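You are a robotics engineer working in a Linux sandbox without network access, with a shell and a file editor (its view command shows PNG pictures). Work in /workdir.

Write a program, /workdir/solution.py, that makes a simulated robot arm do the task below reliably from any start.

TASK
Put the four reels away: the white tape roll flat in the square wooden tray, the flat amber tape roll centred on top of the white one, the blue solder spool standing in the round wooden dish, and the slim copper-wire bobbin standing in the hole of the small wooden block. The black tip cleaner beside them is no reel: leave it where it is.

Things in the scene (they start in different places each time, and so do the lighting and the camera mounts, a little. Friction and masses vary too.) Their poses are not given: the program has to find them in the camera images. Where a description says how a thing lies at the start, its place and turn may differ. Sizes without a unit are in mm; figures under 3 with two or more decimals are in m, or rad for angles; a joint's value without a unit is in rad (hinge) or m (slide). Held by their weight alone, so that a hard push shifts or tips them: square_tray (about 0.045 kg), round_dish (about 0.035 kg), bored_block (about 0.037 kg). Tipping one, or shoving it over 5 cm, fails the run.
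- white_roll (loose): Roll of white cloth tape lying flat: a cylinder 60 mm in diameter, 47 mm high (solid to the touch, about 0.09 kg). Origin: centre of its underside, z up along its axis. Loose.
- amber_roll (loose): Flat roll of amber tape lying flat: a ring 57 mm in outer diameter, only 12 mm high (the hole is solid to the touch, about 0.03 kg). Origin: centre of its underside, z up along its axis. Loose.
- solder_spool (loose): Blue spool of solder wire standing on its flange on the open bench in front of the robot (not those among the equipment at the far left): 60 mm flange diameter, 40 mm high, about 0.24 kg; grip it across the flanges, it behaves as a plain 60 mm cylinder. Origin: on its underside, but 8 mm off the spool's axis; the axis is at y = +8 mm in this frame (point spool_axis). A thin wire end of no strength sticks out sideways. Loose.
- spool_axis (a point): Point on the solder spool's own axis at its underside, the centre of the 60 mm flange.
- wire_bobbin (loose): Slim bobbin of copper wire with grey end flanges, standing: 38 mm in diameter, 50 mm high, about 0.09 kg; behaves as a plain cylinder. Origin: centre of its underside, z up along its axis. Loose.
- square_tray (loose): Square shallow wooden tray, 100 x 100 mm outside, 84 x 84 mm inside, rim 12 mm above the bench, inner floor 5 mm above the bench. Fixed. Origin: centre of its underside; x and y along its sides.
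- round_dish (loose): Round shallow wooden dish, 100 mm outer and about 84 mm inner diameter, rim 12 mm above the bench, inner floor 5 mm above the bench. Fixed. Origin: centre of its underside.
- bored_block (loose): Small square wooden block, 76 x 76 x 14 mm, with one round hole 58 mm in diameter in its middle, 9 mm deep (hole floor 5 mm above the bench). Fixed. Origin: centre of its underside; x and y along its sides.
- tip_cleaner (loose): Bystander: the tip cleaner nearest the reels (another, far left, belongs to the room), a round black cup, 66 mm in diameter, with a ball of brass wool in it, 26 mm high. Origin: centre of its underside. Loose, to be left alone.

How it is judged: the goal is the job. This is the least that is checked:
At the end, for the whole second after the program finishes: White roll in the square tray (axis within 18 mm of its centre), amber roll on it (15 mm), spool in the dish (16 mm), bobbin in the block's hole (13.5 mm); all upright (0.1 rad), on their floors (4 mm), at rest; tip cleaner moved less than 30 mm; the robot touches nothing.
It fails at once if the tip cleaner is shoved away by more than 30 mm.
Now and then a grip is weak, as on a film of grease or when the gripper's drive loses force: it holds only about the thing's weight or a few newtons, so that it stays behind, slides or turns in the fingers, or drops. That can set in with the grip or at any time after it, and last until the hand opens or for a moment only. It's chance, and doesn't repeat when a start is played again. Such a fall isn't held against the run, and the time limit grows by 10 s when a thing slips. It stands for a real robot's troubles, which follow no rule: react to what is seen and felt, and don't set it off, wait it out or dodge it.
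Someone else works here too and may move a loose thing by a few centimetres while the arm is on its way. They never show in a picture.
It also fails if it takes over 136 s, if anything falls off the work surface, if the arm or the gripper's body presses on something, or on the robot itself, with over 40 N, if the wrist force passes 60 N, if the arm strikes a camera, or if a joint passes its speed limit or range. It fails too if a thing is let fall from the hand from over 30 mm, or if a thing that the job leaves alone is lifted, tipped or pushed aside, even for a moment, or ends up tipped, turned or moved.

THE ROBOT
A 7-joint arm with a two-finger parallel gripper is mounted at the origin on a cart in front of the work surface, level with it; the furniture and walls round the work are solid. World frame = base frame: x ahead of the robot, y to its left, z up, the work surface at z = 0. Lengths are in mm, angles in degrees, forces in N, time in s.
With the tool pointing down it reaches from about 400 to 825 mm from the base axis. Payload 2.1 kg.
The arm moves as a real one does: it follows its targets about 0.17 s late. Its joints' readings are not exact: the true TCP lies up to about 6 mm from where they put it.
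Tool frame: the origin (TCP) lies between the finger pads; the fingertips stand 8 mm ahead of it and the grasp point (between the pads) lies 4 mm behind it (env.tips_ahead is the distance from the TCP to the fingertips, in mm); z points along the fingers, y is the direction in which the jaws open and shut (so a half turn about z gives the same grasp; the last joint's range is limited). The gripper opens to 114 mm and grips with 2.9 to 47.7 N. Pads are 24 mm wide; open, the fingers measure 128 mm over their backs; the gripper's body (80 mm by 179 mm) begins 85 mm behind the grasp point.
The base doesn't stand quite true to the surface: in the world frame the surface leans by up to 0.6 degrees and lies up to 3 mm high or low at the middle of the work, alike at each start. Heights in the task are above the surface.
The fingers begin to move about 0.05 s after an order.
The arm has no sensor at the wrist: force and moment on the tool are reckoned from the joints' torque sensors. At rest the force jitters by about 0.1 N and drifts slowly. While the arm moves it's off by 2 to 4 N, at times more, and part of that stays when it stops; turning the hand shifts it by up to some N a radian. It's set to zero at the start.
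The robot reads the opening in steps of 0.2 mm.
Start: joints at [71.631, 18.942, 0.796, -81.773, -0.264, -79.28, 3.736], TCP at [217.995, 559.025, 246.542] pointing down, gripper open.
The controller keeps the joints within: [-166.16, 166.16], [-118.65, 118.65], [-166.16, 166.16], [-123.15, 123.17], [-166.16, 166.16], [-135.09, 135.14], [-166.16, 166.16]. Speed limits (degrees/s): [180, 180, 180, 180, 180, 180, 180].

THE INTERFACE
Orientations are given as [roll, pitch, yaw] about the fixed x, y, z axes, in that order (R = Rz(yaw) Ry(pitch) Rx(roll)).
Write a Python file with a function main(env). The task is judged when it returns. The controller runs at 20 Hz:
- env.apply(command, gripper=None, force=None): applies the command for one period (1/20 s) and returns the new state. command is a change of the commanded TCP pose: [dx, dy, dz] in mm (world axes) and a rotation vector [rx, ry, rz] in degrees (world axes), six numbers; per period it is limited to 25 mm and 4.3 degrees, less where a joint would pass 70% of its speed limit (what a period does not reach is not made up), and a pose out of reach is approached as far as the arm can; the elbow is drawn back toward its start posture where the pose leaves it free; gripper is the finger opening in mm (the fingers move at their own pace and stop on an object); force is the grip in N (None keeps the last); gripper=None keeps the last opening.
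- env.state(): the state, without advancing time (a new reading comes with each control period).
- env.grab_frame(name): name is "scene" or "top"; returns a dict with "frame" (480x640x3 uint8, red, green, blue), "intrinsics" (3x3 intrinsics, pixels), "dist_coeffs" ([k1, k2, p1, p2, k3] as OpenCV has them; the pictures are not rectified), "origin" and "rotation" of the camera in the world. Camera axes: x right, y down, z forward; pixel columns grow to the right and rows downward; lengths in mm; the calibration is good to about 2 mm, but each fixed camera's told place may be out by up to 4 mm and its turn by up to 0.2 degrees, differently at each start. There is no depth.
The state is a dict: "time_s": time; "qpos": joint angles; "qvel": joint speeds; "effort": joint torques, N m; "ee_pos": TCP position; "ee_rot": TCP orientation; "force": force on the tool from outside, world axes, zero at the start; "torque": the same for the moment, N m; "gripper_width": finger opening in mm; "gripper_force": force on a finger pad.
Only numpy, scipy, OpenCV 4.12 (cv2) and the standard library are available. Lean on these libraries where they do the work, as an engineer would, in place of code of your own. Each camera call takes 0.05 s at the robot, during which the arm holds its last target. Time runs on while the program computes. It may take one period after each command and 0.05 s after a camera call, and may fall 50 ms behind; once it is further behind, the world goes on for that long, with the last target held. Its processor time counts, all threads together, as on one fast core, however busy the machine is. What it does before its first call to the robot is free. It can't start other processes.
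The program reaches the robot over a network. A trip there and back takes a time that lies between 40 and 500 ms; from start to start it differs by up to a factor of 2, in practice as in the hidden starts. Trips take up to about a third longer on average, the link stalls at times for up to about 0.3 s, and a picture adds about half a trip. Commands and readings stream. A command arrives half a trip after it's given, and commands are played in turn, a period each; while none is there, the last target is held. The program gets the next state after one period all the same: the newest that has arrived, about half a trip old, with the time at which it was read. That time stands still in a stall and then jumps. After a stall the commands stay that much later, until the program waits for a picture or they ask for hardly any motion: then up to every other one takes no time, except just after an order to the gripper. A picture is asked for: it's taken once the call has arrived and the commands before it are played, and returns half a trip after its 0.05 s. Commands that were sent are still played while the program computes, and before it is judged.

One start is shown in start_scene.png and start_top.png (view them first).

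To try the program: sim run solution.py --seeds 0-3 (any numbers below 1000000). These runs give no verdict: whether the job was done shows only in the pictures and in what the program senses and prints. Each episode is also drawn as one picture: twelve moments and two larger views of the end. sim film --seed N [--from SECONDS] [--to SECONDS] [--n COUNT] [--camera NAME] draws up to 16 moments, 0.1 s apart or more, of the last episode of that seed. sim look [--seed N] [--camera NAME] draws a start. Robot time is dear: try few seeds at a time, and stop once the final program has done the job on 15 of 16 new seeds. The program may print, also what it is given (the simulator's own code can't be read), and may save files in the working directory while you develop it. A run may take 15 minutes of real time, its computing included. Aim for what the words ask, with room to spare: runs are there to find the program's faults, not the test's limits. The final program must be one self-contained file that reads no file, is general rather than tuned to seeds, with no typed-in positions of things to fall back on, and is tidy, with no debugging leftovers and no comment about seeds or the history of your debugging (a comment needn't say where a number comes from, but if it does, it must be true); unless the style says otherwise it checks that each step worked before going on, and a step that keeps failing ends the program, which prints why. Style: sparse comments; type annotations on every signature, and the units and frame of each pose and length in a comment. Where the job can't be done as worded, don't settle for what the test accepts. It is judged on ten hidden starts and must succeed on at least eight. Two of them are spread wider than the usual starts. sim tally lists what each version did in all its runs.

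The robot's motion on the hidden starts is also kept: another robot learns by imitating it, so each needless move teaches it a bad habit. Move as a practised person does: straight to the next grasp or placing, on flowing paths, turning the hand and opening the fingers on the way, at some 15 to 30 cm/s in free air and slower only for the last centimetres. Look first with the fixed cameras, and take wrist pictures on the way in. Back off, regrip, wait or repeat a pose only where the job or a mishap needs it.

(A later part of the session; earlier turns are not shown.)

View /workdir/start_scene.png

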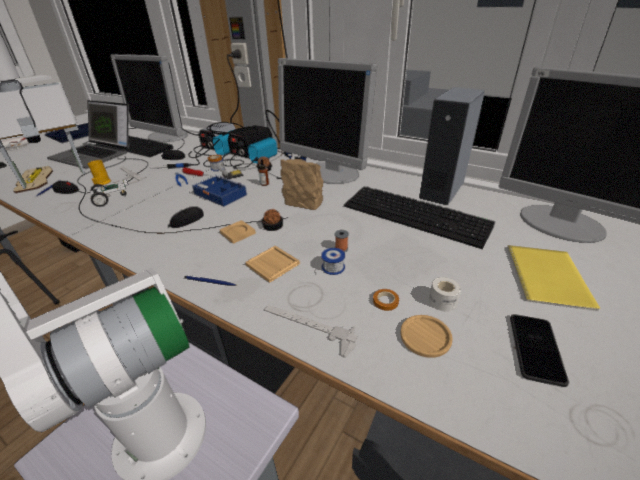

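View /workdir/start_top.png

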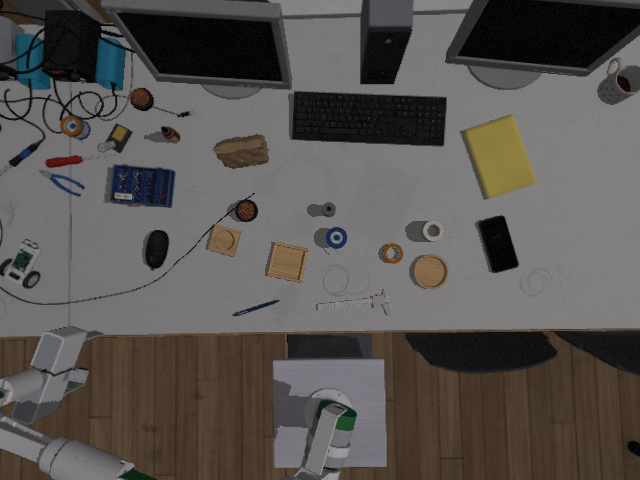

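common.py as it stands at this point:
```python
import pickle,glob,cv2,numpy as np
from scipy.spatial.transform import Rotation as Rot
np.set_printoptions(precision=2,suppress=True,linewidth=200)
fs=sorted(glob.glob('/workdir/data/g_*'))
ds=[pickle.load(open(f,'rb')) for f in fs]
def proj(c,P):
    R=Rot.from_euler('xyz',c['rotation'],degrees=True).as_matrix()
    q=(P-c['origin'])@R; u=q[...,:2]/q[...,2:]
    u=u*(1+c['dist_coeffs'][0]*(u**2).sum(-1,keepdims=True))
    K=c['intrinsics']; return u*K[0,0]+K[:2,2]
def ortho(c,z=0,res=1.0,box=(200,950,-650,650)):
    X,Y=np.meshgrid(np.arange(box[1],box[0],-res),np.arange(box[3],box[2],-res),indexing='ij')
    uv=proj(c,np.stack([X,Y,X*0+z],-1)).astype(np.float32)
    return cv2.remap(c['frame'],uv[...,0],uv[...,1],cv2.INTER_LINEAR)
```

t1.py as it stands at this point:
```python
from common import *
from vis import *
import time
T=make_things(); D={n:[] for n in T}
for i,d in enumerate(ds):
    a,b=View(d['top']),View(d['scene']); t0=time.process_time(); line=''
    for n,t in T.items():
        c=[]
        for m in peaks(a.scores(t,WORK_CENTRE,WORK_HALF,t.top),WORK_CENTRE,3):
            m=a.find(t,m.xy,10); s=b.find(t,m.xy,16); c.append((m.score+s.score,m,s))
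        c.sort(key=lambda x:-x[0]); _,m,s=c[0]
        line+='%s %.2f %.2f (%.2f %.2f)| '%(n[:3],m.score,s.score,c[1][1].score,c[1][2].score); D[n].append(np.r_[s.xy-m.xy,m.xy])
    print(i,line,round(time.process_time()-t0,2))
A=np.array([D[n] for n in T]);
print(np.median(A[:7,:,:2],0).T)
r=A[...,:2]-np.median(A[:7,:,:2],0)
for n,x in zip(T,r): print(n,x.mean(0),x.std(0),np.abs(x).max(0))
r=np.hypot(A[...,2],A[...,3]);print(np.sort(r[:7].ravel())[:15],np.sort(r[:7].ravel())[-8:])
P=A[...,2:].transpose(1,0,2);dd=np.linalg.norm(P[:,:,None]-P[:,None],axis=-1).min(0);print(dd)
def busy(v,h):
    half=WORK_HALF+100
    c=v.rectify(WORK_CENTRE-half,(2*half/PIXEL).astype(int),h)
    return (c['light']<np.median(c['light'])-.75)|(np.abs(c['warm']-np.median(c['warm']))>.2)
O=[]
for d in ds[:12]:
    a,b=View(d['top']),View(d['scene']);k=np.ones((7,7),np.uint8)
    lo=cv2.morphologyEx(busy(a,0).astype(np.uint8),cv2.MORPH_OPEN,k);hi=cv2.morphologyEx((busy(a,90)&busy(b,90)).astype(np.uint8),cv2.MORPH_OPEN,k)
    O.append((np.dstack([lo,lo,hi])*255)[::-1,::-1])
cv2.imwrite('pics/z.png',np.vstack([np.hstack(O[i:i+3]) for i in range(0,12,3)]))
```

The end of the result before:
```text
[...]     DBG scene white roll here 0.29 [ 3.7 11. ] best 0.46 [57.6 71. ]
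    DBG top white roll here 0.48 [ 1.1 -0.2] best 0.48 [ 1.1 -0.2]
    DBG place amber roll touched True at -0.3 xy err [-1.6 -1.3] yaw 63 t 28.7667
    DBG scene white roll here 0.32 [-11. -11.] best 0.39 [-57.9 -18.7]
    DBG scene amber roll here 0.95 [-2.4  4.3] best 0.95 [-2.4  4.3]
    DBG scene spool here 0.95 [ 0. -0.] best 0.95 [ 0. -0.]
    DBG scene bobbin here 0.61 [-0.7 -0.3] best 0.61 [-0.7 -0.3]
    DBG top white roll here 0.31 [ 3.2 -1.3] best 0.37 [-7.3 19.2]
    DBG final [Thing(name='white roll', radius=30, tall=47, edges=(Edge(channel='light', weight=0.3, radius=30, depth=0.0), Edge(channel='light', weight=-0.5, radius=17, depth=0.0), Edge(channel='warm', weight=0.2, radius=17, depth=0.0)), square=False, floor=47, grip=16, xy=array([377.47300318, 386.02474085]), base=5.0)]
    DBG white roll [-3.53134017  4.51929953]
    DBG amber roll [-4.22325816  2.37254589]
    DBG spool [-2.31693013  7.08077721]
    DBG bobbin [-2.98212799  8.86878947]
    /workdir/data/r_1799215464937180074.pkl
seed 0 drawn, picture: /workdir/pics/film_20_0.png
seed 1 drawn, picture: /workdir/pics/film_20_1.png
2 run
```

```bash
cd /workdir; cat > show.py <<'E'
from common import *
import sys
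log,pics=pickle.load(open(sys.argv[1],'rb'))
T=[]
for n,s,c,th,b in pics[2:]:
    u=proj(c,s['ee_pos']*[1,1,0]+[0,0,40]); f=cv2.getRectSubPix(c['frame'],(130,110),tuple(map(float,u)))
    f=cv2.resize(f,None,fx=3,fy=3,interpolation=cv2.INTER_CUBIC); cv2.putText(f,'%.1f'%s['time_s'],(0,20),0,.6,(255,0,0),2); T.append(f)
while len(T)%5: T.append(T[0]*0)
cv2.imwrite('pics/z.png',np.vstack([np.hstack(T[i:i+5]) for i in range(0,len(T),5)])[...,::-1])
if len(sys.argv)>2:
  for s in log:
    if float(sys.argv[2])<s['time_s']<float(sys.argv[3]): print('%.2f'%s['time_s'],s['c'][[0,1,2,5]],s['ee_pos'],s['force'],s['g'],round(s['gripper_width'],1),round(s['gripper_force'],1))
E
python3 show.py data/r_1799215465855741958.pkl 2.5 9
```

View /workdir/pics/z.png

```text
2.52 [  6.61 -10.65  -3.58  -0.12] [444.37 199.41 128.4 ] [0.21 0.63 0.11] 92.0 92.0 0.0
2.57 [  6.61 -10.65  -3.58  -0.12] [450.5  188.5  124.44] [0.82 0.92 0.07] 92.0 92.0 0.0
2.62 [  6.61 -10.65  -3.58  -0.12] [456.31 177.45 120.19] [0.33 1.29 0.03] 92.0 92.0 0.0
2.67 [  6.61 -10.65  -3.58  -0.12] [461.8  166.31 115.92] [-0.45  1.35 -0.72] 92.0 92.0 0.0
2.72 [  6.56 -10.57  -3.55  -0.12] [467.63 155.4  112.11] [-0.6   1.73 -1.24] 92.0 92.0 0.0
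2.77 [  6.29 -10.13  -3.4   -0.12] [474.06 144.78 108.49] [ 0.07  1.62 -0.88] 92.0 92.0 0.0
2.82 [ 5.65 -9.11 -3.06 -0.11] [480.81 134.27 104.96] [-0.07  0.67  0.36] 92.0 92.0 0.0
2.87 [ 4.64 -7.49 -2.51 -0.09] [487.69 123.87 101.45] [-0.41 -0.04 -0.28] 92.0 92.0 0.0
2.92 [ 3.39 -5.47 -1.84 -0.06] [494.4  113.66  98.1 ] [ 0.66  1.53 -0.54] 92.0 92.0 0.0
2.97 [ 2.13 -3.43 -1.15 -0.04] [500.26 103.4   94.97] [ 0.35  1.36 -0.44] 92.0 92.0 0.0
3.02 [ 1.07 -1.73 -0.58 -0.02] [505.6   93.16  92.27] [ 0.31  0.07 -0.98] 92.0 92.0 0.0
3.07 [ 0.39 -0.62 -0.21 -0.01] [509.74  84.86  90.07] [ 1.9   0.13 -0.76] 92.0 92.0 0.0
3.11 [ 0.07 -0.12 -0.04 -0.  ] [512.33  80.45  88.54] [ 0.95  0.66 -0.92] 92.0 92.0 0.0
3.28 [ 0.   -0.   -1.75  0.  ] [517.78  74.04  85.02] [-0.13  0.45  0.6 ] None 92.0 0.0
3.33 [ 0.   0.  -3.5  0. ] [518.31  73.92  84.56] [-0.2   0.49  0.32] None 92.0 0.0
3.38 [ 0.    0.   -5.25  0.  ] [518.76  73.96  83.92] [-0.24  0.06  0.43] None 92.0 0.0
3.43 [ 0.    0.   -6.28  0.  ] [519.38  74.11  82.87] [-0.93 -0.04  0.  ] None 92.0 0.0
3.48 [ 0.    0.   -5.33  0.  ] [520.43  74.45  81.09] [-1.05  0.75  1.43] None 92.0 0.0
3.53 [ 0.    0.   -4.37  0.  ] [522.03  74.96  77.61] [0.08 1.22 0.11] None 92.0 0.0
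3.58 [ 0.    0.   -3.39  0.  ] [521.73  75.24  72.82] [0.38 0.26 0.26] None 92.0 0.0
3.63 [ 0.    0.   -3.25  0.  ] [521.    75.44  67.6 ] [ 0.69 -0.98 -0.88] None 92.0 0.0
3.68 [-2.    0.01 -3.27  0.  ] [520.39  75.69  62.7 ] [0.38 0.63 0.03] None 92.0 0.0
3.73 [-1.46  0.01 -3.26  0.  ] [520.07  75.48  58.35] [ 0.9   0.63 -0.97] None 92.0 0.0
3.78 [ 0.    0.   -3.25  0.  ] [519.45  74.98  54.45] [ 0.7  -0.32  0.24] None 92.0 0.0
3.83 [ 0.    0.   -3.25  0.  ] [518.41  74.58  50.79] [ 0.64 -0.48  0.56] None 92.0 0.0
3.88 [ 0.    0.   -3.25  0.  ] [517.43  74.39  47.3 ] [ 0.83 -0.37  0.19] None 92.0 0.0
3.93 [ 0.    0.   -3.25  0.  ] [516.82  74.22  43.94] [-0.53  0.77  0.06] None 92.0 0.0
3.98 [ 0.    0.   -3.25  0.  ] [516.45  74.12  40.63] [0.02 0.66 0.6 ] None 92.0 0.0
4.03 [ 0.    0.   -2.13  0.  ] [516.23  73.97  37.35] [0.05 1.15 0.53] None 92.0 0.0
4.08 [0. 0. 0. 0.] [516.09  73.82  34.08] [0.56 0.52 0.06] None 92.0 0.0
4.13 [0. 0. 0. 0.] [515.91  73.71  31.04] [ 1.19 -0.64  0.23] None 92.0 0.0
4.18 [0. 0. 0. 0.] [515.7   73.61  28.7 ] [ 0.44  0.6  -0.43] None 92.0 0.0
4.23 [0. 0. 0. 0.] [515.68  73.56  27.27] [1.26 0.11 0.02] None 92.0 0.0
4.28 [0. 0. 0. 0.] [515.74  73.53  26.47] [ 1.27  0.17 -0.36] None 92.0 0.0
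4.33 [0. 0. 0. 0.] [515.81  73.5   26.04] [ 0.83  0.21 -0.52] None 92.0 0.0
4.38 [0. 0. 0. 0.] [515.85  73.51  25.74] [ 0.61 -0.15 -0.78] 0.0 92.0 0.0
4.43 [0. 0. 0. 0.] [515.79  73.49  25.45] [ 0.64  0.39 -0.71] 0.0 91.8 0.0
4.47 [0. 0. 0. 0.] [515.76  73.47  25.24] [ 0.94  0.23 -0.56] 0.0 89.1 0.0
4.53 [0. 0. 0. 0.] [515.66  73.46  24.95] [ 0.74 -0.1  -0.24] 0.0 82.6 0.0
4.58 [0. 0. 0. 0.] [515.56  73.45  24.69] [ 0.89 -0.06 -0.12] 0.0 76.3 0.0
4.63 [0. 0. 0. 0.] [515.47  73.44  24.46] [ 0.42  0.09 -0.02] 0.0 69.8 0.0
4.68 [0. 0. 0. 0.] [515.39  73.42  24.23] [ 0.15 -0.14  0.08] 0.0 63.0 0.0
4.73 [0. 0. 0. 0.] [515.71  73.26  24.15] [0.66 0.12 1.06] 0.0 59.2 20.0
4.78 [0. 0. 0. 0.] [515.71  73.24  24.16] [ 0.57 -0.03  0.15] 0.0 59.2 20.0
4.83 [0.   0.   0.18 0.  ] [515.72  73.25  24.17] [ 0.94 -0.16 -0.62] None 59.2 20.0
4.88 [0.   0.   0.85 0.  ] [515.52  73.28  24.17] [ 0.75 -0.06 -1.27] None 59.2 20.0
4.93 [0.   0.   2.11 0.  ] [515.28  73.37  24.19] [ 0.82  0.29 -2.36] None 59.2 20.0
4.98 [ 0.03 -0.06  3.82 -0.  ] [514.92  73.49  24.26] [ 0.41 -0.05 -3.8 ] None 59.2 20.0
5.03 [ 0.24 -0.43  5.51 -0.03] [514.53  73.6   24.89] [ 0.46 -0.06 -3.68] None 59.2 20.0
5.08 [ 0.79 -1.41  6.61 -0.11] [514.16  73.58  26.36] [ 0.95  0.02 -3.89] None 59.2 20.0
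5.13 [ 1.72 -3.07  6.8  -0.24] [512.91  73.31  28.65] [ 0.36 -0.13 -4.77] None 59.2 20.0
5.18 [ 2.91 -5.2   6.08 -0.41] [511.6   72.64  32.4 ] [-0.84 -0.6  -4.4 ] None 59.2 20.0
5.23 [ 4.16 -7.43  4.81 -0.59] [511.    71.49  37.78] [-0.57  0.42 -3.92] None 59.2 20.0
5.28 [ 5.24 -9.36  3.57 -0.74] [513.59  69.71  43.78] [ 0.04  0.51 -4.93] None 59.2 20.0
5.33 [  5.97 -10.67   2.71  -0.84] [517.49  66.8   50.08] [-0.8   1.64 -4.68] None 59.2 20.0
5.38 [  6.33 -11.31   2.3   -0.9 ] [521.82  62.27  55.68] [ 0.23  2.33 -2.79] None 59.2 20.0
5.43 [  6.42 -11.47   2.19  -0.91] [526.63  55.32  60.45] [ 0.35  0.09 -4.67] None 59.2 20.0
5.48 [  6.42 -11.47   2.19  -0.91] [531.98  46.04  65.51] [ 0.56  0.9  -3.93] None 59.2 20.0
5.53 [  6.42 -11.47   2.19  -0.91] [537.97  35.61  69.4 ] [ 0.59  0.38 -3.84] None 59.2 20.0
5.58 [  6.42 -11.47   2.19  -0.91] [544.13  24.79  72.44] [-0.11  0.44 -3.68] None 59.2 20.0
5.63 [  6.42 -11.47   2.19  -0.91] [550.33  13.68  75.06] [ 0.29  1.11 -3.67] None 59.2 20.0
5.68 [  6.42 -11.47   2.19  -0.91] [556.58   2.4   77.49] [ 0.49 -0.48 -4.01] None 59.2 20.0
5.73 [  6.42 -11.47   2.18  -0.91] [562.88  -9.01  79.8 ] [ 1.13  0.12 -2.  ] None 59.2 20.0
5.78 [  6.42 -11.48   2.11  -0.91] [569.24 -20.47  82.05] [ 1.47  0.18 -3.45] None 59.2 20.0
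5.83 [  6.44 -11.51   1.91  -0.91] [575.67 -31.91  84.28] [ 1.85  0.82 -4.09] None 59.2 20.0
5.88 [  6.47 -11.55   1.59  -0.91] [582.12 -43.39  86.48] [ 1.77 -0.64 -3.19] None 59.2 20.0
5.93 [  6.5  -11.61   1.18  -0.91] [588.62 -54.89  88.63] [ 1.97  0.53 -3.83] None 59.2 20.0
5.98 [  6.53 -11.67   0.75  -0.91] [595.14 -66.57  90.66] [ 1.43  1.73 -3.01] None 59.2 20.0
6.03 [  6.56 -11.73   0.38  -0.91] [601.61 -78.63  92.54] [ 2.33  0.56 -3.63] None 59.2 20.0
6.08 [  6.58 -11.76   0.14  -0.91] [608.04 -90.96  94.14] [ 1.71  1.01 -4.76] None 59.2 20.0
6.13 [  6.59 -11.78   0.02  -0.91] [ 614.43 -103.2    95.38] [ 1.46 -1.18 -3.74] None 59.2 20.0
6.18 [  6.59 -11.78  -0.01  -0.91] [ 620.86 -115.05   96.22] [ 2.5  -0.5  -3.51] None 59.2 20.0
6.23 [  6.59 -11.78  -0.01  -0.91] [ 627.35 -126.74   96.75] [ 1.84 -0.72 -3.76] None 59.2 20.0
6.28 [  6.48 -11.58  -0.01  -0.89] [ 633.85 -138.45   97.05] [ 2.13 -0.05 -3.75] None 59.2 20.0
6.33 [  6.05 -10.82  -0.01  -0.83] [ 640.37 -150.18   97.23] [ 3.15 -0.31 -3.66] None 59.2 20.0
6.38 [ 5.23 -9.34 -0.01 -0.72] [ 646.9  -161.93   97.33] [ 2.51 -0.96 -2.82] None 59.2 20.0
6.43 [ 4.06 -7.26 -0.01 -0.56] [ 653.5  -173.51   97.34] [ 3.09 -0.61 -3.63] None 59.2 20.0
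6.48 [ 2.76 -4.93 -0.   -0.38] [ 660.25 -184.77   97.28] [ 2.99 -0.95 -2.92] None 59.2 20.0
6.53 [ 1.55 -2.78 -0.   -0.21] [ 665.82 -195.58   97.31] [ 3.55 -1.6  -3.72] None 59.2 20.0
6.58 [ 0.66 -1.18 -0.   -0.09] [ 669.72 -205.72   97.21] [ 3.56 -0.52 -3.5 ] None 59.2 20.0
6.63 [ 0.17 -0.3  -0.   -0.02] [ 672.65 -213.99   97.2 ] [ 3.27 -1.69 -3.3 ] None 59.2 20.0
6.67 [ 0.01 -0.02 -0.   -0.  ] [ 674.74 -218.07   97.11] [ 3.05 -0.91 -3.32] None 59.2 20.0
6.85 [ 0.    0.   -1.75  0.  ] [ 679.19 -221.34   95.57] [ 2.77 -0.88 -4.03] None 59.2 20.0
6.90 [ 0.    0.   -3.25  0.  ] [ 679.74 -220.9    95.22] [ 2.4  -0.95 -2.62] None 59.2 20.0
6.95 [ 0.    0.   -3.25  0.  ] [ 680.2  -220.38   94.7 ] [ 2.47 -1.34 -2.56] None 59.2 20.0
7.00 [ 0.    0.   -3.25  0.  ] [ 680.36 -219.56   93.71] [ 2.26 -1.27 -3.55] None 59.2 20.0
7.05 [ 0.    0.   -3.25  0.  ] [ 680.82 -218.56   92.42] [ 2.62 -2.25 -3.11] None 59.2 20.0
7.10 [ 0.    0.   -3.25  0.  ] [ 681.71 -217.55   90.5 ] [ 2.65 -0.48 -2.17] None 59.2 20.0
7.15 [ 0.    0.   -3.25  0.  ] [ 682.61 -217.7    87.52] [ 2.96 -1.45 -1.89] None 59.2 20.0
7.20 [ 0.    0.   -3.25  0.  ] [ 683.34 -218.67   84.03] [ 4.03 -0.03 -3.06] None 59.2 20.0
7.25 [-1.25  0.06 -3.26  0.  ] [ 683.35 -219.48   80.55] [ 4.76 -2.   -4.1 ] None 59.2 20.0
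7.29 [ 0.    0.   -3.25  0.  ] [ 682.27 -219.65   77.57] [ 3.56 -2.15 -3.21] None 59.2 20.0
7.35 [ 0.    0.   -3.25  0.  ] [ 681.1  -219.83   73.32] [ 3.94 -1.99 -2.82] None 59.2 20.0
7.40 [ 0.    0.   -3.25  0.  ] [ 680.44 -220.05   69.88] [ 4.05 -2.09 -2.63] None 59.2 20.0
7.44 [ 0.    0.   -3.25  0.  ] [ 680.05 -220.24   67.11] [ 4.07 -2.33 -3.54] None 59.2 20.0
7.50 [ 0.    0.   -3.25  0.  ] [ 679.67 -220.41   63.24] [ 4.65 -1.17 -2.24] None 59.2 20.0
7.55 [ 0.    0.   -3.25  0.  ] [ 679.46 -220.52   59.94] [ 4.24 -0.58 -2.62] None 59.2 20.0
7.60 [ 0.    0.   -3.25  0.  ] [ 679.36 -220.58   56.65] [ 4.71 -1.14 -3.12] None 59.2 20.0
7.65 [ 0.    0.   -3.25  0.  ] [ 679.35 -220.6    53.37] [ 4.36 -1.44 -2.84] None 59.2 20.0
7.70 [ 0.    0.   -3.25  0.  ] [ 679.41 -220.63   50.1 ] [ 4.1  -1.   -3.15] None 59.2 20.0
7.74 [ 0.    0.   -3.25  0.  ] [ 679.51 -220.68   47.38] [ 4.04 -0.65 -3.12] None 59.2 20.0
7.80 [ 0.    0.   -2.52  0.  ] [ 679.46 -220.67   43.59] [ 4.07 -1.01 -2.86] None 59.2 20.0
7.85 [ 0.    0.   -1.39  0.  ] [ 679.34 -220.62   40.32] [ 4.4  -1.62 -2.35] None 59.2 20.0
7.90 [ 0.    0.   -1.25  0.  ] [ 679.23 -220.56   37.17] [ 4.17 -1.14 -2.62] None 59.2 20.0
7.95 [ 0.    0.   -1.25  0.  ] [ 679.08 -220.49   34.43] [ 3.48 -1.57 -3.05] None 59.2 20.0
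8.00 [ 0.    0.   -1.25  0.  ] [ 679.02 -220.45   32.22] [ 3.38 -1.62 -2.49] None 59.2 20.0
8.05 [ 0.    0.   -0.57  0.  ] [ 679.07 -220.45   30.5 ] [ 4.35 -0.89 -2.69] None 59.2 20.0
8.10 [0. 0. 0. 0.] [ 679.11 -220.48   29.03] [ 4.5  -0.67 -2.54] None 59.2 20.0
8.15 [0. 0. 0. 0.] [ 679.14 -220.5    28.85] [ 4.41 -0.77  1.45] None 59.2 20.0
8.20 [0.   0.   3.49 0.  ] [ 679.13 -220.52   28.79] [ 4.65 -0.98  3.38] None 59.2 20.0
8.25 [0. 0. 0. 0.] [ 679.12 -220.52   28.74] [ 4.34 -1.08  5.39] 92.0 59.2 20.0
8.30 [0. 0. 0. 0.] [ 679.11 -220.53   28.72] [ 3.77 -0.53  6.44] 92.0 59.4 5.8
8.35 [0. 0. 0. 0.] [ 680.   -220.91   27.33] [ 3.63 -2.14 -0.06] 92.0 62.8 0.0
8.40 [0. 0. 0. 0.] [ 679.91 -221.02   27.17] [ 3.25 -1.65  0.57] 92.0 68.5 0.0
8.45 [ 0.   -0.    0.18  0.  ] [ 679.46 -220.9    26.74] [ 3.71 -1.43  0.48] None 74.9 0.0
8.50 [0.   0.   0.85 0.  ] [ 679.13 -220.76   26.52] [ 4.28 -1.45  0.32] None 81.6 0.0
8.55 [0.   0.   2.11 0.  ] [ 678.96 -220.71   26.32] [ 4.1  -1.42  0.05] None 87.7 0.0
8.60 [0.   0.   3.86 0.  ] [ 678.64 -220.54   26.5 ] [ 4.15 -1.95 -0.33] None 90.6 0.0
8.65 [0.   0.   5.79 0.  ] [ 678.53 -220.46   27.44] [ 3.96 -2.05 -0.37] None 91.4 0.0
8.70 [-0.09 -0.06  7.46 -0.  ] [ 678.01 -220.28   29.08] [ 3.72 -1.61 -0.68] None 91.8 0.0
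8.75 [-0.53 -0.35  8.33 -0.03] [ 677.08 -219.99   31.61] [ 4.51 -1.18 -1.93] None 92.0 0.0
8.80 [-1.59 -1.04  8.08 -0.08] [ 675.96 -219.62   35.57] [ 4.12 -1.39 -2.11] None 92.0 0.0
8.85 [-3.29 -2.15  6.79 -0.17] [ 675.55 -219.55   41.59] [ 3.37 -1.09 -1.51] None 92.0 0.0
8.90 [-5.42 -3.55  4.95 -0.28] [ 675.98 -219.99   49.06] [ 3.35 -2.06 -1.96] None 92.0 0.0
8.95 [-7.6  -4.97  3.06 -0.39] [ 676.59 -221.11   56.97] [ 3.21 -2.6  -1.12] None 92.0 0.0
```

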